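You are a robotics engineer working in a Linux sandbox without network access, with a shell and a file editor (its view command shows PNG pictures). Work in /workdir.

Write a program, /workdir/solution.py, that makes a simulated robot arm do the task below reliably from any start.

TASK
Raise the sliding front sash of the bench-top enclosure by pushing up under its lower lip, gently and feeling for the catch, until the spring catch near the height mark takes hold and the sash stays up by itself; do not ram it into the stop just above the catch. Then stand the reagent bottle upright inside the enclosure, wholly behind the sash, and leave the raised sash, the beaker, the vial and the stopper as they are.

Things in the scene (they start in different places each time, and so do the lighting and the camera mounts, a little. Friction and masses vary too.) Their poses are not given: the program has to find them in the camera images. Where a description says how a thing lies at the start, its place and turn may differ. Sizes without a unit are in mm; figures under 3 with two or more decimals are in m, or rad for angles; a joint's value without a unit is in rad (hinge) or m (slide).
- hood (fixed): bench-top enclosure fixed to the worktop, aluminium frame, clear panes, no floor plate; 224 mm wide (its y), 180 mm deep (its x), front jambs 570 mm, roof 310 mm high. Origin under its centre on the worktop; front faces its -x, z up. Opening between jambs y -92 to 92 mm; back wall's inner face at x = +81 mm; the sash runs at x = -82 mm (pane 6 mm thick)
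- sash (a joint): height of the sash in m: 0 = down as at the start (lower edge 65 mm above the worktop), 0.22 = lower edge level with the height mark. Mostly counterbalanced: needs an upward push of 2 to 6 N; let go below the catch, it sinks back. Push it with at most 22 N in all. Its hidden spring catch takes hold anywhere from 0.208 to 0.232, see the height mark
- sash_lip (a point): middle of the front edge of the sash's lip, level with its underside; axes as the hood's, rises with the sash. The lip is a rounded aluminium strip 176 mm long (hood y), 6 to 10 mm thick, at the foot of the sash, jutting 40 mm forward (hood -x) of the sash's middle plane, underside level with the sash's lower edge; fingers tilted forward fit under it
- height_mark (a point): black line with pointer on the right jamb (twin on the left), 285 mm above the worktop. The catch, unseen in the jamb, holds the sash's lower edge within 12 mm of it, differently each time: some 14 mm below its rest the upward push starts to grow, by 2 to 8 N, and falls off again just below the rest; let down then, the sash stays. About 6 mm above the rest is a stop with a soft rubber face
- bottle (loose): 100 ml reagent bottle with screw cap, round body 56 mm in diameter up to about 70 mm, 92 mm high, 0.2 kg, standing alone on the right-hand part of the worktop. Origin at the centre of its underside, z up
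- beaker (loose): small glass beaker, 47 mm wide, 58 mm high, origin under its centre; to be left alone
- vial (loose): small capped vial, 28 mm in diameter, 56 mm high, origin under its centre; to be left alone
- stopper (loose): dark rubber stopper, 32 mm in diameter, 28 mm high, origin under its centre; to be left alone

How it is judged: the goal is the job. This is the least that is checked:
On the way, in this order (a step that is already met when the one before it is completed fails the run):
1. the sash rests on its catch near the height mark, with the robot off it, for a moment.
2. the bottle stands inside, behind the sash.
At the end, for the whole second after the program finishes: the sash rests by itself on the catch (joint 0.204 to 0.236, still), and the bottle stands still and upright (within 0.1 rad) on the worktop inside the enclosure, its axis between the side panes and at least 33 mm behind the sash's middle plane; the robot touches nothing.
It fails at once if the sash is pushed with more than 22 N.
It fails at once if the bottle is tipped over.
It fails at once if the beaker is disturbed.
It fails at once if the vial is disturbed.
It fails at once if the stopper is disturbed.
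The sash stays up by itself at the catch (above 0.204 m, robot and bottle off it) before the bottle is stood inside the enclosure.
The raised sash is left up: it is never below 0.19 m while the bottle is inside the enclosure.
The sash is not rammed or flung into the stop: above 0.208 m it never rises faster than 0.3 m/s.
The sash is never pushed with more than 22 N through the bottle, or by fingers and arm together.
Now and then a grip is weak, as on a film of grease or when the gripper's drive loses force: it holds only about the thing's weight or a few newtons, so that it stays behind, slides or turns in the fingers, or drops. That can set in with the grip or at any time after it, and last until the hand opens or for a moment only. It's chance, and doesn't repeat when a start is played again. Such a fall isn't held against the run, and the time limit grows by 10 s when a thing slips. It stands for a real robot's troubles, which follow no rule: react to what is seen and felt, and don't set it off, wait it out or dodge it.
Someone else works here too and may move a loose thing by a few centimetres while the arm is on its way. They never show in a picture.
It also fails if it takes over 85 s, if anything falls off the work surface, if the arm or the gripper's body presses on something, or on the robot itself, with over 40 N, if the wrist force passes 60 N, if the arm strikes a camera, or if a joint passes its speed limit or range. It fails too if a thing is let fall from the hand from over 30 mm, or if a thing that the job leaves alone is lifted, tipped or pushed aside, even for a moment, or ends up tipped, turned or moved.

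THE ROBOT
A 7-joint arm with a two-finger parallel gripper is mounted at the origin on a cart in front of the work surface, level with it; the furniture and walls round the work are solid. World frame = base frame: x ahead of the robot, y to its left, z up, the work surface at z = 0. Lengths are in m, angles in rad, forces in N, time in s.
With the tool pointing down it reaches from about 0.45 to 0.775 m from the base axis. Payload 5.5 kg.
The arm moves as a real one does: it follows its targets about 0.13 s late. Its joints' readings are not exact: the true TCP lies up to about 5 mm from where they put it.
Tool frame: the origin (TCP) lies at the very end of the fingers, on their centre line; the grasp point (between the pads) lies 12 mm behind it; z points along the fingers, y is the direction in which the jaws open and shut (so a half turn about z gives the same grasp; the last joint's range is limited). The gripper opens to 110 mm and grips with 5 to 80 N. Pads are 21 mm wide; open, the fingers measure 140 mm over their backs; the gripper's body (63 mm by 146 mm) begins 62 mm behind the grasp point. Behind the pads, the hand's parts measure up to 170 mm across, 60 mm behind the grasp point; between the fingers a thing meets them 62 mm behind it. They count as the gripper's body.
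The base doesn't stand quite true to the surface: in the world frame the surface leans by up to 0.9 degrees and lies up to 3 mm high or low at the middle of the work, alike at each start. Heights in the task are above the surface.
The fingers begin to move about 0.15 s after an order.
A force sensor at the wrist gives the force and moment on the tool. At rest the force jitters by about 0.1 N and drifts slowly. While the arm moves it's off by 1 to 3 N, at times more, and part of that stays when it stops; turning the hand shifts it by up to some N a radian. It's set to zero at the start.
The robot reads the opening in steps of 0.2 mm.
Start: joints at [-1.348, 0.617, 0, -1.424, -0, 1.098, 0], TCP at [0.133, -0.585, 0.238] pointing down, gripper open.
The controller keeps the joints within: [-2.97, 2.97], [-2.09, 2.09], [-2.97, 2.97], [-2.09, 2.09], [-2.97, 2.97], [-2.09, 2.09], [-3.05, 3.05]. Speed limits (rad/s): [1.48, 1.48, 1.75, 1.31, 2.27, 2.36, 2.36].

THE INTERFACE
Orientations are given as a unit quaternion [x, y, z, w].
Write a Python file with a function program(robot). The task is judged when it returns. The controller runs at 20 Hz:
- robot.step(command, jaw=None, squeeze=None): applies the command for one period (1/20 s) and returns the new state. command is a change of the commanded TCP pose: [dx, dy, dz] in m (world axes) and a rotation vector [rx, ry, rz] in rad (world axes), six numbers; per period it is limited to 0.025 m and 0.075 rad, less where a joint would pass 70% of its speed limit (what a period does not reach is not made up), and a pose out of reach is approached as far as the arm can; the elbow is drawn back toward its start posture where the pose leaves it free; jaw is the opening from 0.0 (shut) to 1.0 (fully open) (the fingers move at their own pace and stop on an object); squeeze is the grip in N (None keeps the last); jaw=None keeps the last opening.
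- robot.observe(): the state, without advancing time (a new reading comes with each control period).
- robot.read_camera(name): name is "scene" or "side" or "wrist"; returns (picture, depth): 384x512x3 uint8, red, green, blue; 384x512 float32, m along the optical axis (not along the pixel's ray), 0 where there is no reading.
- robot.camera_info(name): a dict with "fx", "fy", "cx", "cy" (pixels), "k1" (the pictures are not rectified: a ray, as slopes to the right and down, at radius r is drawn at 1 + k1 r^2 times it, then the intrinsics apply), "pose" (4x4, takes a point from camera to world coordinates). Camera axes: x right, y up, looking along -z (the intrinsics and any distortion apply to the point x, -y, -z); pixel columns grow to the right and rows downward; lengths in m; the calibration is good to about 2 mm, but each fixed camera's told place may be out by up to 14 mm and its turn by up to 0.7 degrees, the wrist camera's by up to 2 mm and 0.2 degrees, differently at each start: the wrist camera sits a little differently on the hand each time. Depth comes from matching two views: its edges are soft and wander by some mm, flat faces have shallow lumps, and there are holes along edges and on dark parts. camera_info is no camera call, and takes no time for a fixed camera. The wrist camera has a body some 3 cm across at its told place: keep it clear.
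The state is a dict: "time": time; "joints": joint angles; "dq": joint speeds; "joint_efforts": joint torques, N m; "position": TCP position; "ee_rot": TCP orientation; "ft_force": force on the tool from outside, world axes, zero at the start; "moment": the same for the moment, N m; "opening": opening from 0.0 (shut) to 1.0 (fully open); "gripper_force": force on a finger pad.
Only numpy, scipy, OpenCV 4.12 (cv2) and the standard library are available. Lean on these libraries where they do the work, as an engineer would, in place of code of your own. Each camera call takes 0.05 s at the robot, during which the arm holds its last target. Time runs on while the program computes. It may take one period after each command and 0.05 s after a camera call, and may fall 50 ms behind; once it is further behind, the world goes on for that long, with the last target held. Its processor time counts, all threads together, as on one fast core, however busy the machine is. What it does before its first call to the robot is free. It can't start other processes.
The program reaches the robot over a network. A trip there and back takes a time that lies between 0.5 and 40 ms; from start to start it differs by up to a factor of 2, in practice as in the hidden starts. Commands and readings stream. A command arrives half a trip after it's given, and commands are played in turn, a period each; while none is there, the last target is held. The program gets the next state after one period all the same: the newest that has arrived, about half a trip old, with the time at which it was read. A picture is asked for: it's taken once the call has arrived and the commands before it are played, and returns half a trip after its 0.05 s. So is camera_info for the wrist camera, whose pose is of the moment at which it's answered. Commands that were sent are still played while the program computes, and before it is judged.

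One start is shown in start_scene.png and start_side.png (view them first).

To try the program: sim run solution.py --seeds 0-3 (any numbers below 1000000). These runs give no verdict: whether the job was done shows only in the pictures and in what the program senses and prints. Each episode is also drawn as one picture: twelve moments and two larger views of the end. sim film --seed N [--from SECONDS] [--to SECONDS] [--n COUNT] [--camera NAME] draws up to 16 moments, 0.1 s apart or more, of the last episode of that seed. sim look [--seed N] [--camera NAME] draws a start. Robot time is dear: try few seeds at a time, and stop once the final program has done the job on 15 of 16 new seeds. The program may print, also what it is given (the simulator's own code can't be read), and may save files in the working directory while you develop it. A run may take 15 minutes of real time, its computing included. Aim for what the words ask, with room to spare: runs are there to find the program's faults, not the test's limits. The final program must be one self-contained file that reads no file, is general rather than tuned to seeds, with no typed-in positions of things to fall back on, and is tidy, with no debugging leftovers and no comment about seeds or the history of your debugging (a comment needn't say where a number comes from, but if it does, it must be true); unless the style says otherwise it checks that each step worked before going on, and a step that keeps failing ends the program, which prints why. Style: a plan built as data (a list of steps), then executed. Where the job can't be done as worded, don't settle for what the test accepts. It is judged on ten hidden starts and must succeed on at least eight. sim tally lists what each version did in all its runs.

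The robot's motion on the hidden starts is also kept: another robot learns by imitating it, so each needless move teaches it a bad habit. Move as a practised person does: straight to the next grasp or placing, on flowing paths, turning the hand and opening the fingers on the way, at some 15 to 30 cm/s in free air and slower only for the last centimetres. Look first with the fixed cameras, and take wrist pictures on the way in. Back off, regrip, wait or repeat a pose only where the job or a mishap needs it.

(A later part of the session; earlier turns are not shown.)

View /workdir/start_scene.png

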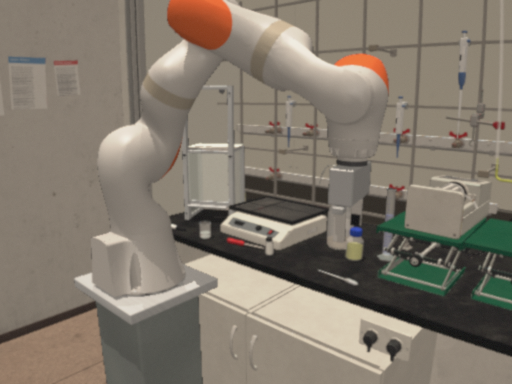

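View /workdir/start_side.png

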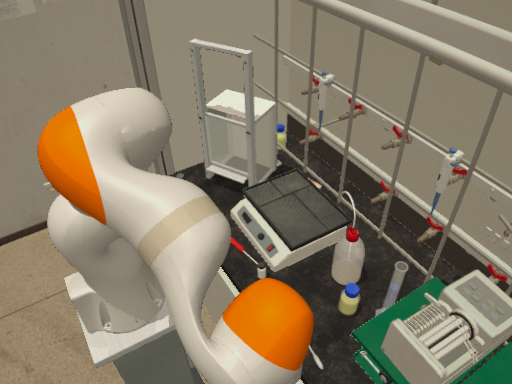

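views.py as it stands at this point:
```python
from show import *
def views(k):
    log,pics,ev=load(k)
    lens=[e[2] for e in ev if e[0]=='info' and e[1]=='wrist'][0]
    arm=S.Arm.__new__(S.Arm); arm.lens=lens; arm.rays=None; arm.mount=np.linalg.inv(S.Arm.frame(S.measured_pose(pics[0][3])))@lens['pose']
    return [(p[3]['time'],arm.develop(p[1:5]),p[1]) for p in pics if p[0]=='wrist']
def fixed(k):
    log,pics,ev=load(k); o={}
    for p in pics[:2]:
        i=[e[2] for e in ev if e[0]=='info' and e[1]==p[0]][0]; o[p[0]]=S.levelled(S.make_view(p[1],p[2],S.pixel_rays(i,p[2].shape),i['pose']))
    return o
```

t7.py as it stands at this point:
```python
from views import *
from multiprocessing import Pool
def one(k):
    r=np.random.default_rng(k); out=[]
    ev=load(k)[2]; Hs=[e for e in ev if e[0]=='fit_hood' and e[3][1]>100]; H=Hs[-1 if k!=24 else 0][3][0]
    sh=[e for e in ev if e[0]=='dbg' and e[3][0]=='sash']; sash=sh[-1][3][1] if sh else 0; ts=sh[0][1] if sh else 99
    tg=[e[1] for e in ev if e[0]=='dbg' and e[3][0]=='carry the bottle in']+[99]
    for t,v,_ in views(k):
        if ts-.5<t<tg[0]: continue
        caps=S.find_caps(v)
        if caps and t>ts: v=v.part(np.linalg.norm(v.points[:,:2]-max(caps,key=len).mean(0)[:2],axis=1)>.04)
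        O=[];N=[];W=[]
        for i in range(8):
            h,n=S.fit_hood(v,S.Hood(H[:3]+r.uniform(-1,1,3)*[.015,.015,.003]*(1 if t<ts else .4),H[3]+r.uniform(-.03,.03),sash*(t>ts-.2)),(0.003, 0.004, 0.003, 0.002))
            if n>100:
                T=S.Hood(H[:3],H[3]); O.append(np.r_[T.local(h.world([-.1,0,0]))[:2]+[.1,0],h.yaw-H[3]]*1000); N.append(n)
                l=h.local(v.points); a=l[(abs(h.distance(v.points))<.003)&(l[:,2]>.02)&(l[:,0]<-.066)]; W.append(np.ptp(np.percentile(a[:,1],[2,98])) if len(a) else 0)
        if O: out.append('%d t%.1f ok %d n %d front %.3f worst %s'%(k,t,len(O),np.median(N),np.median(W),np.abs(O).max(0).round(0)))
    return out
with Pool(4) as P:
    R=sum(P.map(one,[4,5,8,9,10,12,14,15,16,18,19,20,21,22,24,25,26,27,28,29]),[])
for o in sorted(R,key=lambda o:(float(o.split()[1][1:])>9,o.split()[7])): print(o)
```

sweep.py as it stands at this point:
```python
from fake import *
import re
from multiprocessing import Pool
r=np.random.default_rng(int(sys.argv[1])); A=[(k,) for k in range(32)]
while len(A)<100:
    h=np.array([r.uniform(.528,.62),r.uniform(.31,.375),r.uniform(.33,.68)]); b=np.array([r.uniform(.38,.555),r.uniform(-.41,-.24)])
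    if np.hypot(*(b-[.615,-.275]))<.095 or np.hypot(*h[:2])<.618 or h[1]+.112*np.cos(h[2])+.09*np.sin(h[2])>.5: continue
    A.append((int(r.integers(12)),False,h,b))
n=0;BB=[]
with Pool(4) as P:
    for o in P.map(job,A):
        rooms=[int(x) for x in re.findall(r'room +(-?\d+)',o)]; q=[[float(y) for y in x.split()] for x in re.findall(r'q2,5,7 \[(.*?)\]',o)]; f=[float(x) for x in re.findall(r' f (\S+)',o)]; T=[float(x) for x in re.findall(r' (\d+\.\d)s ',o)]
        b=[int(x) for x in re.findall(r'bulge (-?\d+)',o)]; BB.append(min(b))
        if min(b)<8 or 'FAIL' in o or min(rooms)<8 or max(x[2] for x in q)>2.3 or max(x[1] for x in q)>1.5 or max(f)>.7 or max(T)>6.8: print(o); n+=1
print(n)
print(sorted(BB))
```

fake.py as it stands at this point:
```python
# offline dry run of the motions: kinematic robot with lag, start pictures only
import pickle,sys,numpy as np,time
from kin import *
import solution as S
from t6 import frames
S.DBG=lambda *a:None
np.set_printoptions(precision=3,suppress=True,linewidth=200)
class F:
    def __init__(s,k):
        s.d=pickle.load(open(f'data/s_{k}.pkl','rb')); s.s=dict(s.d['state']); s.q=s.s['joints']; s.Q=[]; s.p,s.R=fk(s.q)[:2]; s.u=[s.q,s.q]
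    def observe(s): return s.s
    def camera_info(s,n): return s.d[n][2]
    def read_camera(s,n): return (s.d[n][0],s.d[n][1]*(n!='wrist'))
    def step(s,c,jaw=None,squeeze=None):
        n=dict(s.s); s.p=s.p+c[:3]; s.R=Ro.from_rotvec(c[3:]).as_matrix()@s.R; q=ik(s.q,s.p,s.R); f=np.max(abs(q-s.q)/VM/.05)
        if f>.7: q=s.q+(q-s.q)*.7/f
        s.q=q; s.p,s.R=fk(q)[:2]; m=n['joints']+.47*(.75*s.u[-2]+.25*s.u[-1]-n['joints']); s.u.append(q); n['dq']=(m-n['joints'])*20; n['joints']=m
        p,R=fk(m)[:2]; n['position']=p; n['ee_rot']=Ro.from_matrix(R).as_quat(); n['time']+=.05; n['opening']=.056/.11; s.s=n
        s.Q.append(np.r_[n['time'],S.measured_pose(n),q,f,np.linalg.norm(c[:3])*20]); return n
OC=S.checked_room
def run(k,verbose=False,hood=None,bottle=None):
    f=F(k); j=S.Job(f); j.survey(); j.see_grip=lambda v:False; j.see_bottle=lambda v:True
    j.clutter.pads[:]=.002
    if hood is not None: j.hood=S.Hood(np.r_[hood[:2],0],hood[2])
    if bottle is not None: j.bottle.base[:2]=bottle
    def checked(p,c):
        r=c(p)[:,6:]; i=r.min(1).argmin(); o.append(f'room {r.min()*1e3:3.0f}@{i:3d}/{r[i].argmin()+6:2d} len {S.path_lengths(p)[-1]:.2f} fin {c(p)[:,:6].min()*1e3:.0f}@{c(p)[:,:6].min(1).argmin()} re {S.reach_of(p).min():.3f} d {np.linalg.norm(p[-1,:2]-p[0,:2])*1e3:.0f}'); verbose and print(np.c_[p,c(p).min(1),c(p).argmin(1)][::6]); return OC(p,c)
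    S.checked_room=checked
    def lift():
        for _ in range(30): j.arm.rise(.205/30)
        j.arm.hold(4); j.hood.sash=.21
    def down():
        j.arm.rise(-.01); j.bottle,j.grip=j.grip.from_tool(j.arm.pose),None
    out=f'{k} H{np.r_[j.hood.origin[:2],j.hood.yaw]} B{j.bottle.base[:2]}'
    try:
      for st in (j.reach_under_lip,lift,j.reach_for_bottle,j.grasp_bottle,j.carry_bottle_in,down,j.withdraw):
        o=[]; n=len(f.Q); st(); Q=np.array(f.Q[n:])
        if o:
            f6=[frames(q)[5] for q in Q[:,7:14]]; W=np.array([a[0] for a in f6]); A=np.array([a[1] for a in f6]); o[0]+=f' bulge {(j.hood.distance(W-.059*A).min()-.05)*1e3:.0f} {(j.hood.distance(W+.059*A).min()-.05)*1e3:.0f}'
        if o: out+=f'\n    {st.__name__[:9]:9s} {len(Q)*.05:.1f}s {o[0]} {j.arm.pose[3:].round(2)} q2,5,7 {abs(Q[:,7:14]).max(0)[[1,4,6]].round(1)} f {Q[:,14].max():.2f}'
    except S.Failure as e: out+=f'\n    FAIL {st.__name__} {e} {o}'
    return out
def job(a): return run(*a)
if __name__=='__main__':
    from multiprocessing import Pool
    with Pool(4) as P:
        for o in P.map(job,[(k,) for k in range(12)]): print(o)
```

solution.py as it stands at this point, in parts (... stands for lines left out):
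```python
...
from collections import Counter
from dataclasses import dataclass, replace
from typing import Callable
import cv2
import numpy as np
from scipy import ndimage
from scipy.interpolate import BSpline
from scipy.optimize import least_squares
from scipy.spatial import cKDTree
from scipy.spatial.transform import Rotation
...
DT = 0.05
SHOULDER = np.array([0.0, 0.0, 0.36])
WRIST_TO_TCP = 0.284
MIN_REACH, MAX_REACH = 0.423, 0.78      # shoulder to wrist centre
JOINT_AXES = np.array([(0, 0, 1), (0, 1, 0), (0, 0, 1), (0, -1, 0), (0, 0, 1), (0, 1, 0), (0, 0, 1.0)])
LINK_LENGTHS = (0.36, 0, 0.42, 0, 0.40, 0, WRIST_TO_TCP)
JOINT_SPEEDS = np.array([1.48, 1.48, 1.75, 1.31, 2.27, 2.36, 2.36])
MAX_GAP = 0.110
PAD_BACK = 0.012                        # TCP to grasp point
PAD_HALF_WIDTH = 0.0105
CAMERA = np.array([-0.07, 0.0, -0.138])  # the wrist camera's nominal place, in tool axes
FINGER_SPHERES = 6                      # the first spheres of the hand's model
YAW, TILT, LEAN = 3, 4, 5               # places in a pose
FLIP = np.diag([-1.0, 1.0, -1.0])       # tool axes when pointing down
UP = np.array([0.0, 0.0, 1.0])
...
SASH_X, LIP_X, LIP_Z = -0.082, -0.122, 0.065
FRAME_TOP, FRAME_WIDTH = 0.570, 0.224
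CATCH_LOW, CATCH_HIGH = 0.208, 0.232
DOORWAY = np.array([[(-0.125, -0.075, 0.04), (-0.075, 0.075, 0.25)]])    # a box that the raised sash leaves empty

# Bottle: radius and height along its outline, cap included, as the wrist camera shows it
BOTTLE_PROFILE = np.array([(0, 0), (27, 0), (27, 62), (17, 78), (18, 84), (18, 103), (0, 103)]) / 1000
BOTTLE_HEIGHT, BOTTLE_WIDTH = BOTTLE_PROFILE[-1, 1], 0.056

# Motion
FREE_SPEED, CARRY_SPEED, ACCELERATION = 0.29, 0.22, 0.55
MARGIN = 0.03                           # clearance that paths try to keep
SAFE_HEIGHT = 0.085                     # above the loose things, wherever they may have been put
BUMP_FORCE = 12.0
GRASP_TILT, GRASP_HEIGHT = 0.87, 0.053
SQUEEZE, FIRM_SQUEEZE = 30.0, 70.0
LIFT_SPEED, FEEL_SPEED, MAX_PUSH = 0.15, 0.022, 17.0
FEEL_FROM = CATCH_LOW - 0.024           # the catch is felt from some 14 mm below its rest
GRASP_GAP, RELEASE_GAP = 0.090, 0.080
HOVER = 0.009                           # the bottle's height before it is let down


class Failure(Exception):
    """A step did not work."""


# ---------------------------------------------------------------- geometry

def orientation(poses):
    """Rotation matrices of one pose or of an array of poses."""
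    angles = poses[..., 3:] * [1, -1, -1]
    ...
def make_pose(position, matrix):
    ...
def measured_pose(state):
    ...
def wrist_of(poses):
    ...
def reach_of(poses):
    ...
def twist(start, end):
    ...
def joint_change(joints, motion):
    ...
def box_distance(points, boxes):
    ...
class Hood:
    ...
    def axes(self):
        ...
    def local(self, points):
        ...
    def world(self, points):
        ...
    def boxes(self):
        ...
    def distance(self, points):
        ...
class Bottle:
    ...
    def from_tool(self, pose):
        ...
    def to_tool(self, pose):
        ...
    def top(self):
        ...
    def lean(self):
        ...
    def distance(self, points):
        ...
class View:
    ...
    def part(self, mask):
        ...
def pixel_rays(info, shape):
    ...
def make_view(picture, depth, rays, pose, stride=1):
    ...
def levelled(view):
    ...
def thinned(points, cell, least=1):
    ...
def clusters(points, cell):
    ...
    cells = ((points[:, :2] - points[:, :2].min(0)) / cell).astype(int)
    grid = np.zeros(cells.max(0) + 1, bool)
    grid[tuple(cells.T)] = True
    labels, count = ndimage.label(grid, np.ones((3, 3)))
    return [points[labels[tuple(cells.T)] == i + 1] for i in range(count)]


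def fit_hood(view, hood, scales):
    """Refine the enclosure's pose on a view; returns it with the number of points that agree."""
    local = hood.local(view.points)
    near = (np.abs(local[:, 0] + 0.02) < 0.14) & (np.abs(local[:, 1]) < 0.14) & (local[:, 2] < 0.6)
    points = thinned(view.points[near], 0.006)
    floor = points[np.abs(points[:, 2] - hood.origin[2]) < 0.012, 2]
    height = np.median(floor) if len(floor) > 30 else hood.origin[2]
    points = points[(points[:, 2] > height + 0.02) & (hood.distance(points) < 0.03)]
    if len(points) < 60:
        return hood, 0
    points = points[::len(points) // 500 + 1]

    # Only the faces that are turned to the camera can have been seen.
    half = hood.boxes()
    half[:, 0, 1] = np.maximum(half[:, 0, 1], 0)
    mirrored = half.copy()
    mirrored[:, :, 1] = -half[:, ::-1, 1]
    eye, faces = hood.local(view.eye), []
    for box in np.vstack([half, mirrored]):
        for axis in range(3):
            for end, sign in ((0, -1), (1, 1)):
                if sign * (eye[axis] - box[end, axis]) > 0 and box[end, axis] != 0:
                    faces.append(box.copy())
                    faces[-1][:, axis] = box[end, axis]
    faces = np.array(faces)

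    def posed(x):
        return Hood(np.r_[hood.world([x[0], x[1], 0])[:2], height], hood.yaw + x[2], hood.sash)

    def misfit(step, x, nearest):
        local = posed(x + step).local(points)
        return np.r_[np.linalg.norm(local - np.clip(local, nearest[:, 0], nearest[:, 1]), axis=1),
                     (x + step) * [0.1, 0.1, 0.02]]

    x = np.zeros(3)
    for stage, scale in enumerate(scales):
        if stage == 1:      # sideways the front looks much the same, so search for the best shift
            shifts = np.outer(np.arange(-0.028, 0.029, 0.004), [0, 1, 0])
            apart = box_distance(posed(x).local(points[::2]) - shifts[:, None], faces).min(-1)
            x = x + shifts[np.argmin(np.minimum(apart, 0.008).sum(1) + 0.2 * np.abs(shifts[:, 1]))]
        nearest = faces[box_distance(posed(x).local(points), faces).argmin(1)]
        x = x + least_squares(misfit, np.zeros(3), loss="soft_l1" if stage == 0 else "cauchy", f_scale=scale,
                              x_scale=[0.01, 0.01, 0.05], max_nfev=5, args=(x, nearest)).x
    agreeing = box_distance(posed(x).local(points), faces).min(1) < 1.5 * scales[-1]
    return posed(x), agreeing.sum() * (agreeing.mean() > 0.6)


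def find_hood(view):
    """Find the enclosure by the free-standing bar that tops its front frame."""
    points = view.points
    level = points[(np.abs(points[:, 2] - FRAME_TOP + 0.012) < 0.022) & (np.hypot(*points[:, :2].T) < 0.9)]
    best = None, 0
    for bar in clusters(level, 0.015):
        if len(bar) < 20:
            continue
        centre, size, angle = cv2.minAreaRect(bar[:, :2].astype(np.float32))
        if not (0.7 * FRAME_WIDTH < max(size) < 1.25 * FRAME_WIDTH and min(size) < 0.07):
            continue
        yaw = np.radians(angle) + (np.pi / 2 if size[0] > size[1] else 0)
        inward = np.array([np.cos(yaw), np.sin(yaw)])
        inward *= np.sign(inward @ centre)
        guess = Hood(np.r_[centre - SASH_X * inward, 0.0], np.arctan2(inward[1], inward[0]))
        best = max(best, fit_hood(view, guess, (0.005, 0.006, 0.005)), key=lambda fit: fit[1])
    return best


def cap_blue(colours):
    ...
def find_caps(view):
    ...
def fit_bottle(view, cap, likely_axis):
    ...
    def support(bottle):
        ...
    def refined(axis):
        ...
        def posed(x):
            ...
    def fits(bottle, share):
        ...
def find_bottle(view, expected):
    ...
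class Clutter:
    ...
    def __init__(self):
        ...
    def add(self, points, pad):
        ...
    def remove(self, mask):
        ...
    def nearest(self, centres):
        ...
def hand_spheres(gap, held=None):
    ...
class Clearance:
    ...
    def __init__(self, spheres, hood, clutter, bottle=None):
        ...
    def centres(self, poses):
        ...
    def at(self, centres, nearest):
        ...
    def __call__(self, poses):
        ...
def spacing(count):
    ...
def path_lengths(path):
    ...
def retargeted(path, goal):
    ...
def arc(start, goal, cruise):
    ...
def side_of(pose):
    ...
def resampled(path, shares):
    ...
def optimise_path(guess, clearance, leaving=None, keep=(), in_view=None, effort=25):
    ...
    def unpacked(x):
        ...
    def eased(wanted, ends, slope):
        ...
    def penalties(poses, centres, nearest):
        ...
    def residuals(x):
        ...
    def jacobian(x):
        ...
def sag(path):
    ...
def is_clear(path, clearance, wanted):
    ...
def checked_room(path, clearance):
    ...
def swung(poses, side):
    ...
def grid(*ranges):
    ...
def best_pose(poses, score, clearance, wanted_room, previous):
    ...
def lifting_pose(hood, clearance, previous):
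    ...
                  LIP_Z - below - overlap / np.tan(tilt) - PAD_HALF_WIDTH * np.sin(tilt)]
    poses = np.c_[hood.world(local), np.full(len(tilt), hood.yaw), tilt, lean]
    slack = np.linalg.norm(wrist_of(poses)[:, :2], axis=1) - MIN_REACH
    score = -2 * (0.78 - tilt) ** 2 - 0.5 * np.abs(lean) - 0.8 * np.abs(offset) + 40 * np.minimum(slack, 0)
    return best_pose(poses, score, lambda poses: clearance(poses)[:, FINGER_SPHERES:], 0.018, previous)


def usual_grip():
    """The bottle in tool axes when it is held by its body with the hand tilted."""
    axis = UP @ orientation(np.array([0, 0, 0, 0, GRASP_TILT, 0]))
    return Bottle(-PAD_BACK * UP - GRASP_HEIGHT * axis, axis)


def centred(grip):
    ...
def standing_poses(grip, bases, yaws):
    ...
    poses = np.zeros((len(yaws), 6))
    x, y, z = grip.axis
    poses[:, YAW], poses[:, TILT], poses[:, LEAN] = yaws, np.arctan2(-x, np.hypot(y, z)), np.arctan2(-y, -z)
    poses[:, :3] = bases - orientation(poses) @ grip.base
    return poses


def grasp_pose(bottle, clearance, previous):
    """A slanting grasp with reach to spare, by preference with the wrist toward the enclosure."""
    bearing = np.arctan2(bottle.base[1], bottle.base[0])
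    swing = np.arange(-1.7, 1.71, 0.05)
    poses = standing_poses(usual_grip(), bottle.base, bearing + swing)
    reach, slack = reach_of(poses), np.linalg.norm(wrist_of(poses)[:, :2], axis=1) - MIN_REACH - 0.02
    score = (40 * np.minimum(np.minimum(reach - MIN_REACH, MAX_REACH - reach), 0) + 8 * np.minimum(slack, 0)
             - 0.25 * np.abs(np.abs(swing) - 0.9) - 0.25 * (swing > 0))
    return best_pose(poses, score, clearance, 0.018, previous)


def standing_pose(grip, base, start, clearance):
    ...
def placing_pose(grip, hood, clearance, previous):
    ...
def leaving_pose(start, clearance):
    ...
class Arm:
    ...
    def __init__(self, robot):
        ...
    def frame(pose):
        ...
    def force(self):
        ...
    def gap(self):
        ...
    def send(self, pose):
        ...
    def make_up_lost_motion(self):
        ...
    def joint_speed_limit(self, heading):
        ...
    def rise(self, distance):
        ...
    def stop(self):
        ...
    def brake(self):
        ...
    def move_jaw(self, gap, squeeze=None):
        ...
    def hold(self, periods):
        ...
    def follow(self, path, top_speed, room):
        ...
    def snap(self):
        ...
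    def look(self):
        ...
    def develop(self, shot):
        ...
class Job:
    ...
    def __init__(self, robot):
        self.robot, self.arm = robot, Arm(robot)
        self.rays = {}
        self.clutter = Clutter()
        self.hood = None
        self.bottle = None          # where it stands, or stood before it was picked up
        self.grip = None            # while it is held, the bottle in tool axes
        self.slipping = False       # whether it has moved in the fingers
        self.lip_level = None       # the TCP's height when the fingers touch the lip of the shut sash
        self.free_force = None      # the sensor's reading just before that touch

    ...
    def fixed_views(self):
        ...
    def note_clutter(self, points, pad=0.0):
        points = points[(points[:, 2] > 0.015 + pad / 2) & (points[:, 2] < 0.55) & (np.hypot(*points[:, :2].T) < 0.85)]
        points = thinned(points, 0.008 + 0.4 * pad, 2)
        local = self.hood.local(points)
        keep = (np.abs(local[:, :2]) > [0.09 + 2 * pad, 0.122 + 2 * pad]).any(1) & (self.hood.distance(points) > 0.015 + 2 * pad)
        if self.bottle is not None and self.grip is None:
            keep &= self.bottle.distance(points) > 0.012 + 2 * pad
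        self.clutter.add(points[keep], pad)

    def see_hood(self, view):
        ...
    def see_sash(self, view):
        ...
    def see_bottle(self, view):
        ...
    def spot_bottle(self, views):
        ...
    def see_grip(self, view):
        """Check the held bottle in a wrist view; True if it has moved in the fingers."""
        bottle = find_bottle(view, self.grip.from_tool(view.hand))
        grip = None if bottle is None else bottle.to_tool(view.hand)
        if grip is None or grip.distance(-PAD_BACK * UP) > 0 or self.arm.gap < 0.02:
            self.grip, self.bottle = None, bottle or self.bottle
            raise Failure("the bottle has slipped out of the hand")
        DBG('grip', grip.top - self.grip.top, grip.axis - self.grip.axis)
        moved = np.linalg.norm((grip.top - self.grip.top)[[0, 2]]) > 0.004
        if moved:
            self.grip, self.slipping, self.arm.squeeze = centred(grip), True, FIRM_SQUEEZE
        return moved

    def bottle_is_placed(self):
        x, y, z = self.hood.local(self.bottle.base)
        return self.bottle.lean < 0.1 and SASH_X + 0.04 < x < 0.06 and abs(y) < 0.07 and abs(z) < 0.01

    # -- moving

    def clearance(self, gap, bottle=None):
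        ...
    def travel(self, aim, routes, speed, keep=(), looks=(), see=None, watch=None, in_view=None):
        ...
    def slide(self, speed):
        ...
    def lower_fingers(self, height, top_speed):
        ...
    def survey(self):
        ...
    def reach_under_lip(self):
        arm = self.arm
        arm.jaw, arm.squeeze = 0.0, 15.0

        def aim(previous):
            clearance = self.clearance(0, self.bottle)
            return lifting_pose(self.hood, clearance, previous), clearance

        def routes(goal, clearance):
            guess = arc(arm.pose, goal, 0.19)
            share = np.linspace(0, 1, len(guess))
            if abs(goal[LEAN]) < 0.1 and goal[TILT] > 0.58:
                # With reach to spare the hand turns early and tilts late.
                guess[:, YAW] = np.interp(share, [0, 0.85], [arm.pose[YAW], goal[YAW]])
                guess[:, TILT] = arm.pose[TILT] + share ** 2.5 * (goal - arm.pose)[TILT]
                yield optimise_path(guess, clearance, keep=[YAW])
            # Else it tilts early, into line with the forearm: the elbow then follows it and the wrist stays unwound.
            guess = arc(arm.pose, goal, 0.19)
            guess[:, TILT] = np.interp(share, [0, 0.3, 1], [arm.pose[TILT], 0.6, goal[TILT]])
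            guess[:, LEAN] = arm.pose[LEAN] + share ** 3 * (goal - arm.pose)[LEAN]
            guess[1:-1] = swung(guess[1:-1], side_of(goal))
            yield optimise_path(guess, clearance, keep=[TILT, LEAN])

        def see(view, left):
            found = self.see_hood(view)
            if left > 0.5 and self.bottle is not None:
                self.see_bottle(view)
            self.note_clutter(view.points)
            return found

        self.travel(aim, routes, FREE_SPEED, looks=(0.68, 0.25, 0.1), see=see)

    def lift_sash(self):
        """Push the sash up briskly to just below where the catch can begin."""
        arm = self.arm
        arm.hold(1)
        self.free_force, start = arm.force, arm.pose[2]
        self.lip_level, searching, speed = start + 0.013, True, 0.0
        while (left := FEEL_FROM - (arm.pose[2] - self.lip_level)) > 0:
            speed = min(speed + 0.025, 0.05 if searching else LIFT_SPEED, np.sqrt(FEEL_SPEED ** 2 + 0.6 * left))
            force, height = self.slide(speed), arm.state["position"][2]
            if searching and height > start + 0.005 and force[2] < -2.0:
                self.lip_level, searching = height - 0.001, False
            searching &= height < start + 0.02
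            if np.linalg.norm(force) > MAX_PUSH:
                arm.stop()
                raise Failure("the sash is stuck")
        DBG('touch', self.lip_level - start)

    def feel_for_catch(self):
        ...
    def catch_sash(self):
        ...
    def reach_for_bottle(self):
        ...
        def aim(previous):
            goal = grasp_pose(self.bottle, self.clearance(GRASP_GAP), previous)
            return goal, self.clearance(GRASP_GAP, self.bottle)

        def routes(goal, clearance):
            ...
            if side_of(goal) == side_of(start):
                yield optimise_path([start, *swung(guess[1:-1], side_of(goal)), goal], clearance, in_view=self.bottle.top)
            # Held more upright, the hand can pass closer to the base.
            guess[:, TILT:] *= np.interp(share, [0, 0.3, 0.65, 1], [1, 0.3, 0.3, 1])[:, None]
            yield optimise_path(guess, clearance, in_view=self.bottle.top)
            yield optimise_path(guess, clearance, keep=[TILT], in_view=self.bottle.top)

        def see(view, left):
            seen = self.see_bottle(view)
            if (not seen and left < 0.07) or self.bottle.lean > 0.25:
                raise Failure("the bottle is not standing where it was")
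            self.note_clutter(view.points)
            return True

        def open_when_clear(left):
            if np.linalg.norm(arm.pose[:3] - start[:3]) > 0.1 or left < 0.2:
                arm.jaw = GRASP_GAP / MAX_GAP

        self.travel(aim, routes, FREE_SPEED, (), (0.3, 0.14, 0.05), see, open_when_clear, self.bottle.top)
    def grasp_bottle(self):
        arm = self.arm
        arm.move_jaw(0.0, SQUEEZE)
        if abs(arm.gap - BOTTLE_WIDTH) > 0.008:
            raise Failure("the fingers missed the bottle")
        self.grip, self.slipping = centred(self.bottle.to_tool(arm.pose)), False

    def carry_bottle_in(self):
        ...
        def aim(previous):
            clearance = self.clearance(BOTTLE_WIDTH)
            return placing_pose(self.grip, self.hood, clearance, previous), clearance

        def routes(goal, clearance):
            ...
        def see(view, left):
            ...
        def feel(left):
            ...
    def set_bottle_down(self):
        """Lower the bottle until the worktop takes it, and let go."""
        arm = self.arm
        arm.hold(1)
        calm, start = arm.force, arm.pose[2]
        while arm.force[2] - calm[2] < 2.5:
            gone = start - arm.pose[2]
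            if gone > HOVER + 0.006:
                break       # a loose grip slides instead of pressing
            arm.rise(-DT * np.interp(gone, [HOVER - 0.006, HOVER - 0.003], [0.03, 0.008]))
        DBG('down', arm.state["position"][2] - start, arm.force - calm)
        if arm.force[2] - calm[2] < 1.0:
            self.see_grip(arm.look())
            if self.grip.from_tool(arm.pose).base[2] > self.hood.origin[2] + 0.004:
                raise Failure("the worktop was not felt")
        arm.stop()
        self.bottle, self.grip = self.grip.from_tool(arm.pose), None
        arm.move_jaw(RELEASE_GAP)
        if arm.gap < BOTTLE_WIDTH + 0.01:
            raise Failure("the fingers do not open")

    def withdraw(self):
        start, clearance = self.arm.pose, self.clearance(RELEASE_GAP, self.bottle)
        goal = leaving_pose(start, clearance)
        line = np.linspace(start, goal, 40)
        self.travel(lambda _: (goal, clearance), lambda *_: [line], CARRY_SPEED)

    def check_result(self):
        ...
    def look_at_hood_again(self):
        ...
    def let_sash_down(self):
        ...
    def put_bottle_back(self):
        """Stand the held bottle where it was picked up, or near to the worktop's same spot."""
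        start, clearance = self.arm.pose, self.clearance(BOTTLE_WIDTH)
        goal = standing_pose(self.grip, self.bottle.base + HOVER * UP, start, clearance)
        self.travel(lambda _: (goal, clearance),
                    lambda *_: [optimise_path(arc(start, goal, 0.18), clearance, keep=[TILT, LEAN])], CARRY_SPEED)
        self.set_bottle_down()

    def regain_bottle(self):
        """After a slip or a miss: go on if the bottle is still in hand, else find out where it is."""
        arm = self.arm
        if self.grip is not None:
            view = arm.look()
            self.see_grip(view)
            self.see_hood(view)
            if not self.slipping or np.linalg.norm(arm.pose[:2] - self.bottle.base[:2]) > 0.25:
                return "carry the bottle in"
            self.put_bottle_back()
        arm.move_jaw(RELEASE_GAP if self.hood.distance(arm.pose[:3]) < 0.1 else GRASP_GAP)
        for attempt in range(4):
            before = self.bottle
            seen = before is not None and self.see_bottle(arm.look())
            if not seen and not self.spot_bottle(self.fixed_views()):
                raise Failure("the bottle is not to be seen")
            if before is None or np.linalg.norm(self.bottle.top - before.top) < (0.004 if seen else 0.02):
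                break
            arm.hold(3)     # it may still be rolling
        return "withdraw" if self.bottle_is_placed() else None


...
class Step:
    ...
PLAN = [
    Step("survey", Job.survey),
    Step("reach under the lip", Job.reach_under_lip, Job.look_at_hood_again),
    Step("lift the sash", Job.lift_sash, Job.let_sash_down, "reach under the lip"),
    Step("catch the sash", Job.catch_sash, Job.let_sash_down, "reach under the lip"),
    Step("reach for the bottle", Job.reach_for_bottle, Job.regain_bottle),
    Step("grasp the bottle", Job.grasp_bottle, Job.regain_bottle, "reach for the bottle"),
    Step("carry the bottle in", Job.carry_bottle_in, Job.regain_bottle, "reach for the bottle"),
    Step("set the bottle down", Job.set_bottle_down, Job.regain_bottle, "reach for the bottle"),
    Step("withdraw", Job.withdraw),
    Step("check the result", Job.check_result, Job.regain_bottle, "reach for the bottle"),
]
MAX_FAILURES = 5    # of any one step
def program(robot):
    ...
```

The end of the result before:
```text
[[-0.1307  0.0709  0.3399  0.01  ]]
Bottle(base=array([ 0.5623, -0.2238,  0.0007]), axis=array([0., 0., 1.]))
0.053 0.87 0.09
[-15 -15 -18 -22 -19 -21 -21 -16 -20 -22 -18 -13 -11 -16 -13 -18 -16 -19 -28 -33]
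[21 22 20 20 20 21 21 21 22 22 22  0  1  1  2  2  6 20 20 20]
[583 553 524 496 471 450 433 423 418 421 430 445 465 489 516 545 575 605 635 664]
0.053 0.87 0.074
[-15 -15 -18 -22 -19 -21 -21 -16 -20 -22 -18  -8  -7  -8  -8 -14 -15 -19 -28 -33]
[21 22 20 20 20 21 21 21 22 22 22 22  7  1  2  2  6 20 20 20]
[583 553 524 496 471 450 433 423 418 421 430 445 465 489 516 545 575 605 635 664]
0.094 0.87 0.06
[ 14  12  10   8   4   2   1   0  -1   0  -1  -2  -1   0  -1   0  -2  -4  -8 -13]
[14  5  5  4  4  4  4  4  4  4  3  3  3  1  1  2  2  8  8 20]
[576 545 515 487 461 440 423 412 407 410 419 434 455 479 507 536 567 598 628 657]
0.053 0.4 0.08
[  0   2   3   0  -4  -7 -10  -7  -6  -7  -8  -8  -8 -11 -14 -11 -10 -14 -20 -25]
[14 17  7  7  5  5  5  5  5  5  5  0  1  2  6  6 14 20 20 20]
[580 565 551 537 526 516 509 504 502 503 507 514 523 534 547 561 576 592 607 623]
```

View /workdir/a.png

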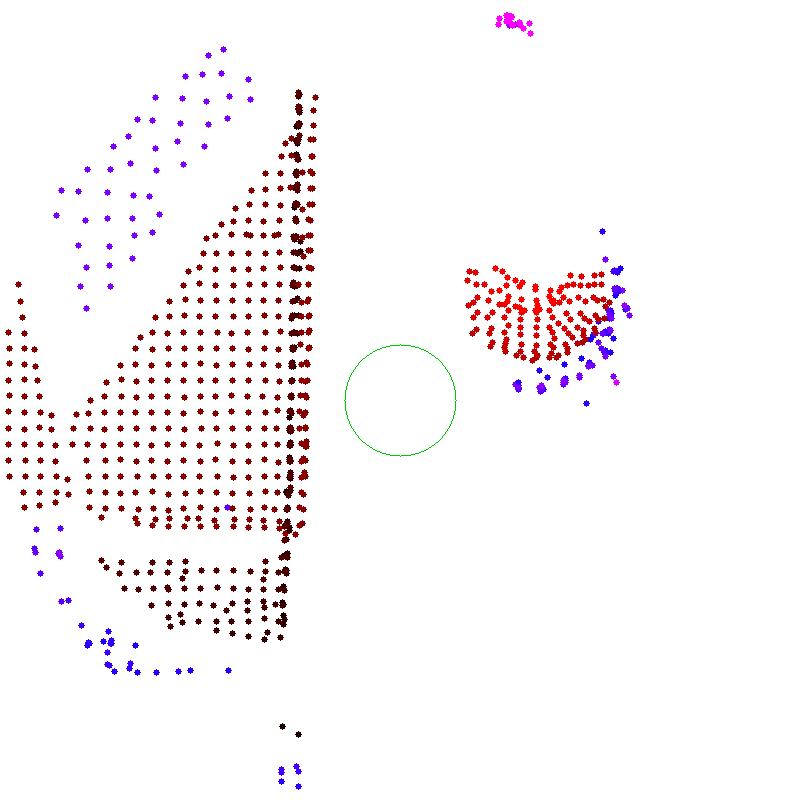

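```bash
cd /workdir && cat > t9.py <<'E'
from views import *
k=24; H=[e for e in load(k)[2] if e[0]=='fit_hood'][0][3][0]; h=S.Hood(H[:3],H[3]); ims=[]
for t,v,_ in views(k)[1:]:
    l=h.local(v.points); m=(l[:,2]>.02); im=np.full((700,700,3),255,np.uint8)
    P=lambda q:tuple((350-np.array([q[1],q[0]+.04])*2000).astype(int))
    for q in l[m]: cv2.circle(im,P(q),1,tuple(int(c) for c in cv2.applyColorMap(np.uint8([[min(255,q[2]*1300)]]),cv2.COLORMAP_JET)[0,0]),-1)
    for b in h.boxes()[[0,1,7]]:
        for s in(1,-1): cv2.rectangle(im,P(b[0]*[1,s,1]),P(b[1]*[1,s,1]),(0,0,0))
    ims.append(im)
cv2.imwrite('a.png',np.hstack(ims))
E
python3 t9.py
```

View /workdir/a.png

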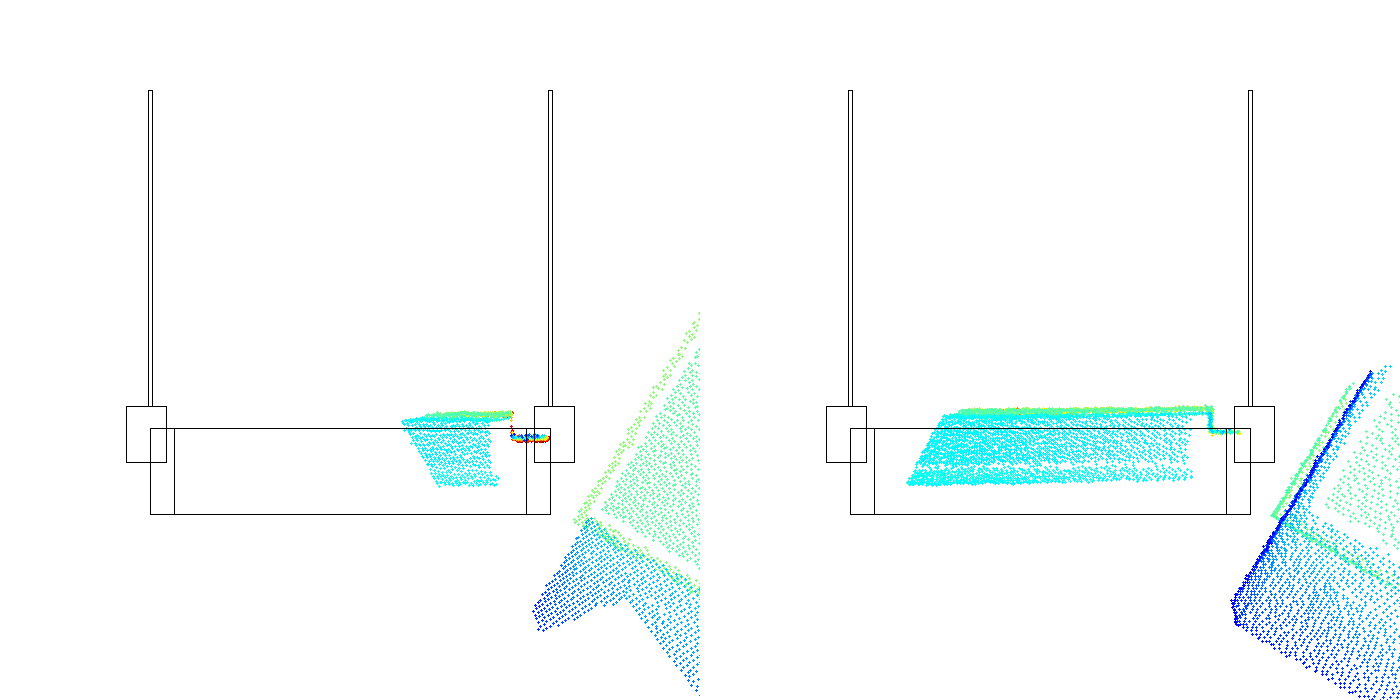

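```bash
cd /workdir && python3 - <<'E'
s=open('base.py').read()
s=s.replace("""    near = (np.abs(local[:, 0] + 0.02) < 0.14) & (np.abs(local[:, 1]) < 0.14) & (local[:, 2] < 0.6)
""","""    near = (np.abs(local[:, 0] + 0.02) < 0.15) & (np.abs(local[:, 1]) < 0.16) & (local[:, 2] < 0.6)
""")
s=s.replace("""    points = points[(points[:, 2] > height + 0.02) & (hood.distance(points) < 0.03)]
    if len(points) < 60:
""","""    points = points[points[:, 2] > height + 0.02]
    apart = hood.distance(points)
    neighbours = cKDTree(points[apart > 0.03])      # things beside the enclosure keep their own points
    points = points[apart < np.minimum(0.03, 0.5 * neighbours.query(points, distance_upper_bound=0.06)[0])]
    if len(points) < 60:
""")
s=s.replace("""    return posed(x), agreeing.sum() * (agreeing.mean() > 0.6)
""","""    plausible = agreeing.mean() > 0.6 and np.hypot(x[0], x[1] + SASH_X * x[2]) < 0.035 and abs(x[2]) < turn_limit
    return posed(x), agreeing.sum() * plausible
""")
s=s.replace("def fit_hood(view, hood, scales):","def fit_hood(view, hood, scales, turn_limit=0.07):")
s=s.replace("fit_hood(view, guess, (0.005, 0.006, 0.005))","fit_hood(view, guess, (0.005, 0.006, 0.005), 0.3)")
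open('base.py','w').write(s)
E
cat base.py job.py > solution.py; OMP_NUM_THREADS=1 python3 t7.py > o.txt; head -42 o.txt; tail -n +43 o.txt | wc -l;  tail -n +43 o.txt | awk '{$1=$1};1' | grep -vE "worst \[ ?[0-5]\. +[0-5]\. +1?[0-9]\.\]"; OMP_NUM_THREADS=1 python3 -c "
from fake import *
for k in range(32):
    j=S.Job(F(k)); v=list(j.fixed_views())[0]; h,n=S.find_hood(v); print(k,n,np.r_[h.origin[:2],h.yaw],end='; ')"
```

```text
18 t3.8 ok 5 n 129 front 0.061 worst [ 7.  4. 72.]
24 t4.7 ok 8 n 304 front 0.065 worst [13. 12. 12.]
20 t4.8 ok 8 n 417 front 0.071 worst [ 0.  4. 23.]
27 t4.7 ok 8 n 375 front 0.074 worst [ 0.  3. 16.]
5 t3.5 ok 8 n 293 front 0.079 worst [ 1.  1. 19.]
4 t3.5 ok 8 n 204 front 0.091 worst [ 4.  6. 12.]
22 t4.9 ok 8 n 470 front 0.093 worst [ 1.  1. 10.]
8 t4.7 ok 8 n 288 front 0.107 worst [ 2.  1. 12.]
10 t4.7 ok 8 n 329 front 0.108 worst [2. 4. 5.]
21 t5.0 ok 8 n 315 front 0.109 worst [2. 4. 5.]
25 t4.0 ok 8 n 248 front 0.118 worst [ 1.  1. 25.]
12 t3.5 ok 8 n 440 front 0.120 worst [ 1.  1. 25.]
26 t4.8 ok 8 n 329 front 0.126 worst [0. 4. 8.]
19 t3.6 ok 8 n 318 front 0.128 worst [1. 4. 1.]
29 t4.9 ok 8 n 375 front 0.128 worst [2. 6. 1.]
14 t3.9 ok 8 n 345 front 0.131 worst [ 2.  2. 15.]
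16 t3.7 ok 8 n 463 front 0.139 worst [ 1.  1. 11.]
28 t5.2 ok 8 n 275 front 0.139 worst [2. 0. 5.]
24 t5.3 ok 8 n 303 front 0.141 worst [14. 26. 13.]
29 t5.6 ok 8 n 305 front 0.167 worst [ 2.  2. 13.]
10 t5.5 ok 8 n 337 front 0.170 worst [ 2.  2. 12.]
14 t4.6 ok 8 n 338 front 0.170 worst [2. 4. 9.]
5 t4.2 ok 8 n 278 front 0.172 worst [2. 4. 2.]
22 t5.5 ok 8 n 326 front 0.172 worst [1. 3. 1.]
27 t5.3 ok 8 n 338 front 0.172 worst [0. 2. 0.]
18 t4.5 ok 8 n 495 front 0.174 worst [ 2.  1. 17.]
8 t5.3 ok 8 n 314 front 0.175 worst [2. 1. 1.]
16 t4.3 ok 8 n 336 front 0.177 worst [1. 1. 4.]
20 t5.4 ok 8 n 337 front 0.177 worst [0. 3. 0.]
12 t4.3 ok 8 n 340 front 0.179 worst [ 2.  1. 10.]
4 t4.2 ok 8 n 301 front 0.181 worst [2. 4. 7.]
25 t4.9 ok 8 n 371 front 0.182 worst [0. 0. 1.]
26 t5.7 ok 8 n 330 front 0.184 worst [ 1.  3. 14.]
21 t5.6 ok 8 n 384 front 0.185 worst [1. 4. 7.]
15 t5.1 ok 8 n 314 front 0.187 worst [ 2.  2. 21.]
9 t4.7 ok 8 n 365 front 0.188 worst [2. 1. 3.]
19 t4.2 ok 8 n 364 front 0.195 worst [1. 0. 9.]
28 t4.4 ok 8 n 350 front 0.201 worst [2. 2. 7.]
15 t4.2 ok 8 n 408 front 0.203 worst [ 4.  1. 12.]
9 t4.0 ok 8 n 416 front 0.204 worst [3. 2. 8.]
27 t26.1 ok 8 n 415 front 0.000 worst [0. 1. 7.]
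5 t17.8 ok 8 n 429 front 0.002 worst [0. 4. 2.]
60
0 440 [0.591 0.33  0.35 ]; 1 427 [0.615 0.331 0.382]; 2 424 [0.577 0.322 0.535]; 3 427 [0.601 0.358 0.678]; 4 446 [0.603 0.34  0.379]; 5 438 [0.607 0.358 0.451]; 6 431 [0.554 0.324 0.461]; 7 452 [0.596 0.374 0.427]; 8 413 [0.586 0.352 0.614]; 9 437 [0.61  0.343 0.623]; 10 440 [0.587 0.35  0.397]; 11 431 [0.532 0.338 0.353]; 12 434 [0.615 0.337 0.654]; 13 451 [0.616 0.361 0.429]; 14 447 [0.562 0.374 0.422]; 15 446 [0.608 0.364 0.359]; 16 436 [0.571 0.324 0.481]; 17 444 [0.602 0.315 0.464]; 18 452 [0.549 0.332 0.375]; 19 451 [0.589 0.367 0.379]; 20 430 [0.582 0.335 0.526]; 21 454 [0.529 0.322 0.368]; 22 419 [0.535 0.323 0.571]; 23 447 [0.594 0.349 0.387]; 24 427 [0.595 0.33  0.473]; 25 443 [0.557 0.31  0.528]; 26 466 [0.592 0.329 0.595]; 27 436 [0.608 0.325 0.459]; 28 454 [0.618 0.37  0.351]; 29 449 [0.579 0.347 0.446]; 30 456 [0.569 0.331 0.559]; 31 426 [0.565 0.318 0.501];
```

```bash
cd /workdir && python3 - <<'E'
def sub(s,a,b):
    assert s.count(a)==1,(s.count(a),a); return s.replace(a,b)
s=open('base.py').read()
s=sub(s,"BOTTLE_HEIGHT, BOTTLE_WIDTH = BOTTLE_PROFILE[-1, 1], 0.056\n","BOTTLE_HEIGHT = BOTTLE_PROFILE[-1, 1]\n")
s=sub(s,"GRASP_TILT, GRASP_HEIGHT = 0.87, 0.053\n","GRASP_TILT = 0.87\n")
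s=sub(s,"GRASP_GAP, RELEASE_GAP = 0.090, 0.080\n","")
s=sub(s,'''class Failure(Exception):
    """A step did not work."""
''','''@dataclass(frozen=True)
class Hold:
    """A place to grip the bottle, with the jaw's gaps for taking and leaving it."""
    height: float
    width: float
    grasp_gap: float
    release_gap: float


BODY = Hold(0.053, 0.056, 0.090, 0.080)
CAP = Hold(0.093, 0.036, 0.062, 0.066)  # for a bottle that is hemmed in by its neighbours


class Failure(Exception):
    """A step did not work."""
''')
s=sub(s,'''def usual_grip():
    """The bottle in tool axes when it is held by its body with the hand tilted."""''','''def grip_at(hold):
    """The bottle in tool axes when it is held there with the hand tilted."""''')
s=sub(s,"GRASP_HEIGHT * axis","hold.height * axis")
s=sub(s,"def grasp_pose(bottle, clearance, previous):","def grasp_pose(bottle, hold, clearance, previous):")
s=sub(s,"standing_poses(usual_grip(),","standing_poses(grip_at(hold),")
open('base.py','w').write(s)

s=open('job.py').read()
s=sub(s,"""        self.grip = None            # while it is held, the bottle in tool axes
""","""        self.hold = BODY
        self.grip = None            # while it is held, the bottle in tool axes
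        self.grip_seen = False      # whether the wrist camera has measured that grip
""")
s=sub(s,"""        points = thinned(points, 0.008 + 0.4 * pad, 2)
""","""        points = thinned(points, 0.008 + 0.4 * pad, 2)
        stray = (points[:, 2] > 0.12) & np.isinf(cKDTree(points).query(points, [3], distance_upper_bound=0.025)[0][:, 0])
        points = points[~stray]     # soft depth edges leave single points in mid-air
""")
a=s.index("        moved = np.linalg.norm((grip.top"); b=s.index("    def bottle_is_placed")
s=s[:a]+'''        shift, turn = (grip.top - self.grip.top) * [1, 0, 1], (grip.axis - self.grip.axis) * [1, 0, 1]
        first, self.grip_seen = not self.grip_seen, True
        moved = np.linalg.norm(shift) > (0.008 if first else 0.004) or np.linalg.norm(turn) > 0.1
        if moved:
            self.grip, self.slipping, self.arm.squeeze = centred(grip), True, FIRM_SQUEEZE
        elif first:                 # this close view is truer than those on the way to the grasp
            self.grip = Bottle(self.grip.base + shift, self.grip.axis)
        return moved

'''+s[b:]
s=sub(s,"""        def see(view, left):
            found = self.see_hood(view)
            if left > 0.5 and""","""        def see(view, left):
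            nonlocal confirmed
            found = self.see_hood(view)
            confirmed |= found
            if left < 0.1 and not confirmed:
                raise Failure("the wrist camera does not find the lip")
            if left > 0.5 and""")
s=sub(s,"""        arm = self.arm
        arm.jaw, arm.squeeze = 0.0, 15.0
""","""        arm, confirmed = self.arm, False
        arm.jaw, arm.squeeze = 0.0, 15.0
""")
s=sub(s,"""            goal = grasp_pose(self.bottle, self.clearance(GRASP_GAP), previous)
            return goal, self.clearance(GRASP_GAP, self.bottle)
""","""            options = []
            for hold in (BODY, CAP) if previous is None or self.hold is BODY else (CAP,):
                clearance = self.clearance(hold.grasp_gap)
                goal = grasp_pose(self.bottle, hold, clearance, previous)
                options.append((clearance(goal).min(), hold, goal))
                if options[-1][0] > 0.006:
                    break
            _, self.hold, goal = max(options, key=lambda option: option[0])
            return goal, self.clearance(self.hold.grasp_gap, self.bottle)
""")
s=sub(s,"arm.jaw = GRASP_GAP / MAX_GAP","arm.jaw = self.hold.grasp_gap / MAX_GAP")
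s=sub(s,"abs(arm.gap - BOTTLE_WIDTH) > 0.008","abs(arm.gap - self.hold.width) > 0.008")
s=sub(s,"""        self.grip, self.slipping = centred(self.bottle.to_tool(arm.pose)), False
""","""        self.grip = centred(self.bottle.to_tool(arm.pose))
        self.grip_seen = self.slipping = False
""")
s=s.replace("self.clearance(BOTTLE_WIDTH)","self.clearance(self.hold.width)")
s=sub(s,"""        arm.move_jaw(RELEASE_GAP)
        if arm.gap < BOTTLE_WIDTH + 0.01:""","""        arm.move_jaw(self.hold.release_gap)
        if arm.gap < self.hold.width + 0.01:""")
s=sub(s,"self.clearance(RELEASE_GAP, self.bottle)","self.clearance(self.hold.release_gap, self.bottle)")
s=sub(s,"arm.move_jaw(RELEASE_GAP if self.hood.distance(arm.pose[:3]) < 0.1 else GRASP_GAP)","arm.move_jaw(self.hold.release_gap)")
open('job.py','w').write(s)
E
cat base.py job.py > solution.py; grep -n "GRASP_GAP\|RELEASE_GAP\|BOTTLE_WIDTH" solution.py
sed -i 's/n\[.opening.\]=.056\/.11/n["opening"]=s.j.hold.width\/.11 if jaw==0 or jaw is None else jaw/; s/f=F(k); j=S.Job(f);/f=F(k); j=f.j=S.Job(f); j.see_hood=lambda v:True; j.note_clutter0=j.note_clutter;/' fake.py; export OMP_NUM_THREADS=1; python3 sweep.py 2 | cut -c1-170; python3 -c "
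from fake import *
print(run(23,False,None,np.array([.562,-.224])))"
```

```text
11 H[0.532 0.338 0.353] B[ 0.526 -0.364]
    reach_und 5.5s room  22@ 78/25 len 1.27 fin 3@119 re 0.423 d 971 bulge 20 83 [0.35 0.67 0.28] q2,5,7 [1.  1.5 2.5] f 0.59
    reach_for 5.7s room  20@ 27/26 len 1.10 fin 2@0 re 0.423 d 718 bulge 75 43 [0.29 0.87 0.  ] q2,5,7 [1.4 0.9 1.5] f 0.60
    carry_bot 6.7s room  14@114/ 8 len 1.23 fin 19@105 re 0.422 d 697 bulge 57 0 [0.35 0.87 0.  ] q2,5,7 [1.4 2.  1.2] f 0.70
    withdraw  0.8s room  15@ 39/24 len 0.06 fin 10@3 re 0.425 d 40 bulge 46 52 [0.35 0.66 0.  ] q2,5,7 [0.9 0.3 0.1] f 0.32
14 H[0.562 0.374 0.422] B[ 0.429 -0.25 ]
    reach_und 4.9s room  28@119/ 7 len 1.12 fin 3@119 re 0.423 d 1006 bulge 68 114 [0.42 0.64 0.07] q2,5,7 [1.  0.5 0.9] f 0.60
    reach_for 4.1s room  20@119/21 len 0.83 fin 6@0 re 0.423 d 618 bulge 109 97 [ 0.57  0.87 -0.  ] q2,5,7 [1.1 0.9 2.4] f 0.60
    carry_bot 5.2s room  14@114/11 len 1.01 fin 18@104 re 0.422 d 628 bulge 105 19 [0.42 0.87 0.  ] q2,5,7 [1.3 0.8 2.4] f 0.50
    withdraw  0.9s room  17@  5/11 len 0.09 fin 10@2 re 0.430 d 80 bulge 107 21 [0.42 0.63 0.  ] q2,5,7 [1.2 1.  1. ] f 0.49
21 H[0.529 0.322 0.368] B[ 0.491 -0.38 ]
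    reach_und 5.9s room  20@ 79/25 len 1.27 fin 3@119 re 0.422 d 954 bulge 36 61 [0.37 0.72 0.42] q2,5,7 [1.2 0.6 1.8] f 0.61
    reach_for 4.3s room  12@ 46/25 len 0.90 fin -3@0 re 0.422 d 723 bulge 27 55 [-1.31  0.87  0.  ] q2,5,7 [1.3 0.6 1.6] f 0.56
    carry_bot 5.6s room  13@113/ 8 len 1.10 fin 15@105 re 0.422 d 714 bulge 5 44 [0.37 0.87 0.  ] q2,5,7 [1.3 0.4 1.9] f 0.44
    withdraw  0.4s room  12@ 39/25 len 0.02 fin 10@12 re 0.426 d 10 bulge 3 95 [0.37 0.81 0.  ] q2,5,7 [1.2 0.4 1.3] f 0.34
8 H[0.545 0.314 0.426] B[ 0.495 -0.314]
    reach_und 5.6s room  21@119/ 7 len 1.23 fin 3@119 re 0.423 d 943 bulge 48 67 [0.43 0.72 0.49] q2,5,7 [1.2 0.4 1.7] f 0.60
    reach_for 3.9s room  13@119/ 7 len 0.82 fin -6@0 re 0.423 d 640 bulge 48 44 [-1.67  0.87  0.  ] q2,5,7 [1.3 0.5 1.7] f 0.56
    carry_bot 5.1s room  12@113/ 8 len 0.95 fin 14@104 re 0.422 d 636 bulge 16 47 [0.43 0.87 0.  ] q2,5,7 [1.3 0.5 2. ] f 0.45
    withdraw  0.5s room  15@ 39/25 len 0.03 fin 10@13 re 0.427 d 10 bulge 7 95 [0.43 0.78 0.  ] q2,5,7 [1.3 0.5 1.2] f 0.40
10 H[0.55  0.32  0.467] B[ 0.48  -0.247]
    reach_und 5.6s room  20@119/26 len 1.23 fin 3@119 re 0.422 d 946 bulge 62 78 [0.47 0.7  0.49] q2,5,7 [1.2 0.4 1.5] f 0.61
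    reach_for 4.4s room  20@  0/26 len 0.85 fin -5@0 re 0.423 d 560 bulge 85 76 [0.47 0.87 0.  ] q2,5,7 [1.1 1.1 2.6] f 0.62
    carry_bot 5.6s room  11@111/11 len 1.01 fin 11@102 re 0.422 d 562 bulge 106 19 [0.47 0.87 0.  ] q2,5,7 [1.4 1.1 2.6] f 0.46
    withdraw  0.8s room  15@ 39/24 len 0.06 fin 10@3 re 0.424 d 40 bulge 89 14 [0.47 0.66 0.  ] q2,5,7 [1.2 0.7 1. ] f 0.41
8 H[0.545 0.33  0.35 ] B[ 0.512 -0.348]
    reach_und 5.7s room  23@119/26 len 1.27 fin 3@119 re 0.423 d 967 bulge 48 64 [0.35 0.67 0.28] q2,5,7 [1.1 0.4 1.7] f 0.60
    reach_for 4.5s room  20@119/21 len 0.90 fin 2@0 re 0.423 d 690 bulge 75 69 [0.3  0.87 0.  ] q2,5,7 [1.2 0.9 2.2] f 0.63
    carry_bot 5.9s room  14@114/ 8 len 1.19 fin 20@105 re 0.422 d 673 bulge 64 5 [0.35 0.87 0.  ] q2,5,7 [1.2 1.9 2.2] f 0.60
    withdraw  0.9s room  17@ 31/11 len 0.07 fin 10@2 re 0.426 d 50 bulge 54 50 [0.35 0.63 0.  ] q2,5,7 [0.9 0.4 0.1] f 0.35
10 H[0.568 0.324 0.643] B[ 0.433 -0.249]
    reach_und 5.4s room  19@119/26 len 1.19 fin 4@119 re 0.422 d 937 bulge 70 80 [0.64 0.7  0.7 ] q2,5,7 [1.4 0.2 1.2] f 0.60
    reach_for 4.9s room  19@  0/26 len 0.90 fin -12@0 re 0.423 d 541 bulge 78 91 [0.58 0.87 0.  ] q2,5,7 [1.  0.9 2.5] f 0.59
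    carry_bot 4.4s room  14@113/11 len 0.84 fin 21@102 re 0.423 d 578 bulge 112 15 [0.64 0.87 0.  ] q2,5,7 [1.4 0.9 2.5] f 0.50
    withdraw  0.9s room  15@ 34/14 len 0.08 fin 10@2 re 0.426 d 70 bulge 112 15 [0.64 0.6  0.  ] q2,5,7 [1.3 0.7 1.3] f 0.58
9 H[0.562 0.326 0.349] B[ 0.463 -0.265]
    reach_und 5.7s room  22@119/26 len 1.27 fin 3@119 re 0.422 d 969 bulge 67 80 [0.35 0.64 0.21] q2,5,7 [1.1 0.4 1.6] f 0.59
    reach_for 4.0s room  20@119/21 len 0.81 fin 5@0 re 0.423 d 596 bulge 93 79 [0.43 0.87 0.  ] q2,5,7 [1.  1.2 2.7] f 0.63
    carry_bot 5.9s room  11@111/11 len 1.09 fin 11@101 re 0.422 d 591 bulge 104 20 [0.35 0.87 0.  ] q2,5,7 [1.4 1.2 2.6] f 0.48
    withdraw  0.9s room  16@ 39/23 len 0.08 fin 10@2 re 0.431 d 60 bulge 96 21 [0.35 0.6  0.  ] q2,5,7 [1.2 1.  1. ] f 0.49
8
[3, 7, 9, 10, 12, 13, 13, 13, 14, 15, 15, 15, 15, 16, 16, 16, 16, 16, 16, 16, 16, 16, 16, 17, 17, 17, 17, 17, 18, 18, 18, 18, 18, 18, 18, 18, 18, 18, 19, 19, 19, 19, 19, 
23 H[0.594 0.349 0.387] B[ 0.562 -0.224]
    reach_und 4.8s room  28@119/ 7 len 1.15 fin 4@119 re 0.423 d 978 bulge 92 115 [0.39 0.61 0.  ] q2,5,7 [0.9 0.4 0.5] f 0.59
    reach_for 3.2s room  14@119/14 len 0.73 fin 8@0 re 0.423 d 568 bulge 117 85 [-1.58  0.87  0.  ] q2,5,7 [1.3 0.2 1.6] f 0.40
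    carry_bot 4.5s room  12@  6/28 len 0.89 fin 15@0 re 0.423 d 576 bulge 35 102 [0.39 0.87 0.  ] q2,5,7 [1.3 0.5 1.7] f 0.45
    withdraw  0.6s room  17@  2/ 8 len 0.04 fin 12@3 re 0.428 d 40 bulge 33 106 [0.39 0.87 0.  ] q2,5,7 [1.1 0.4 1.1] f 0.30
```

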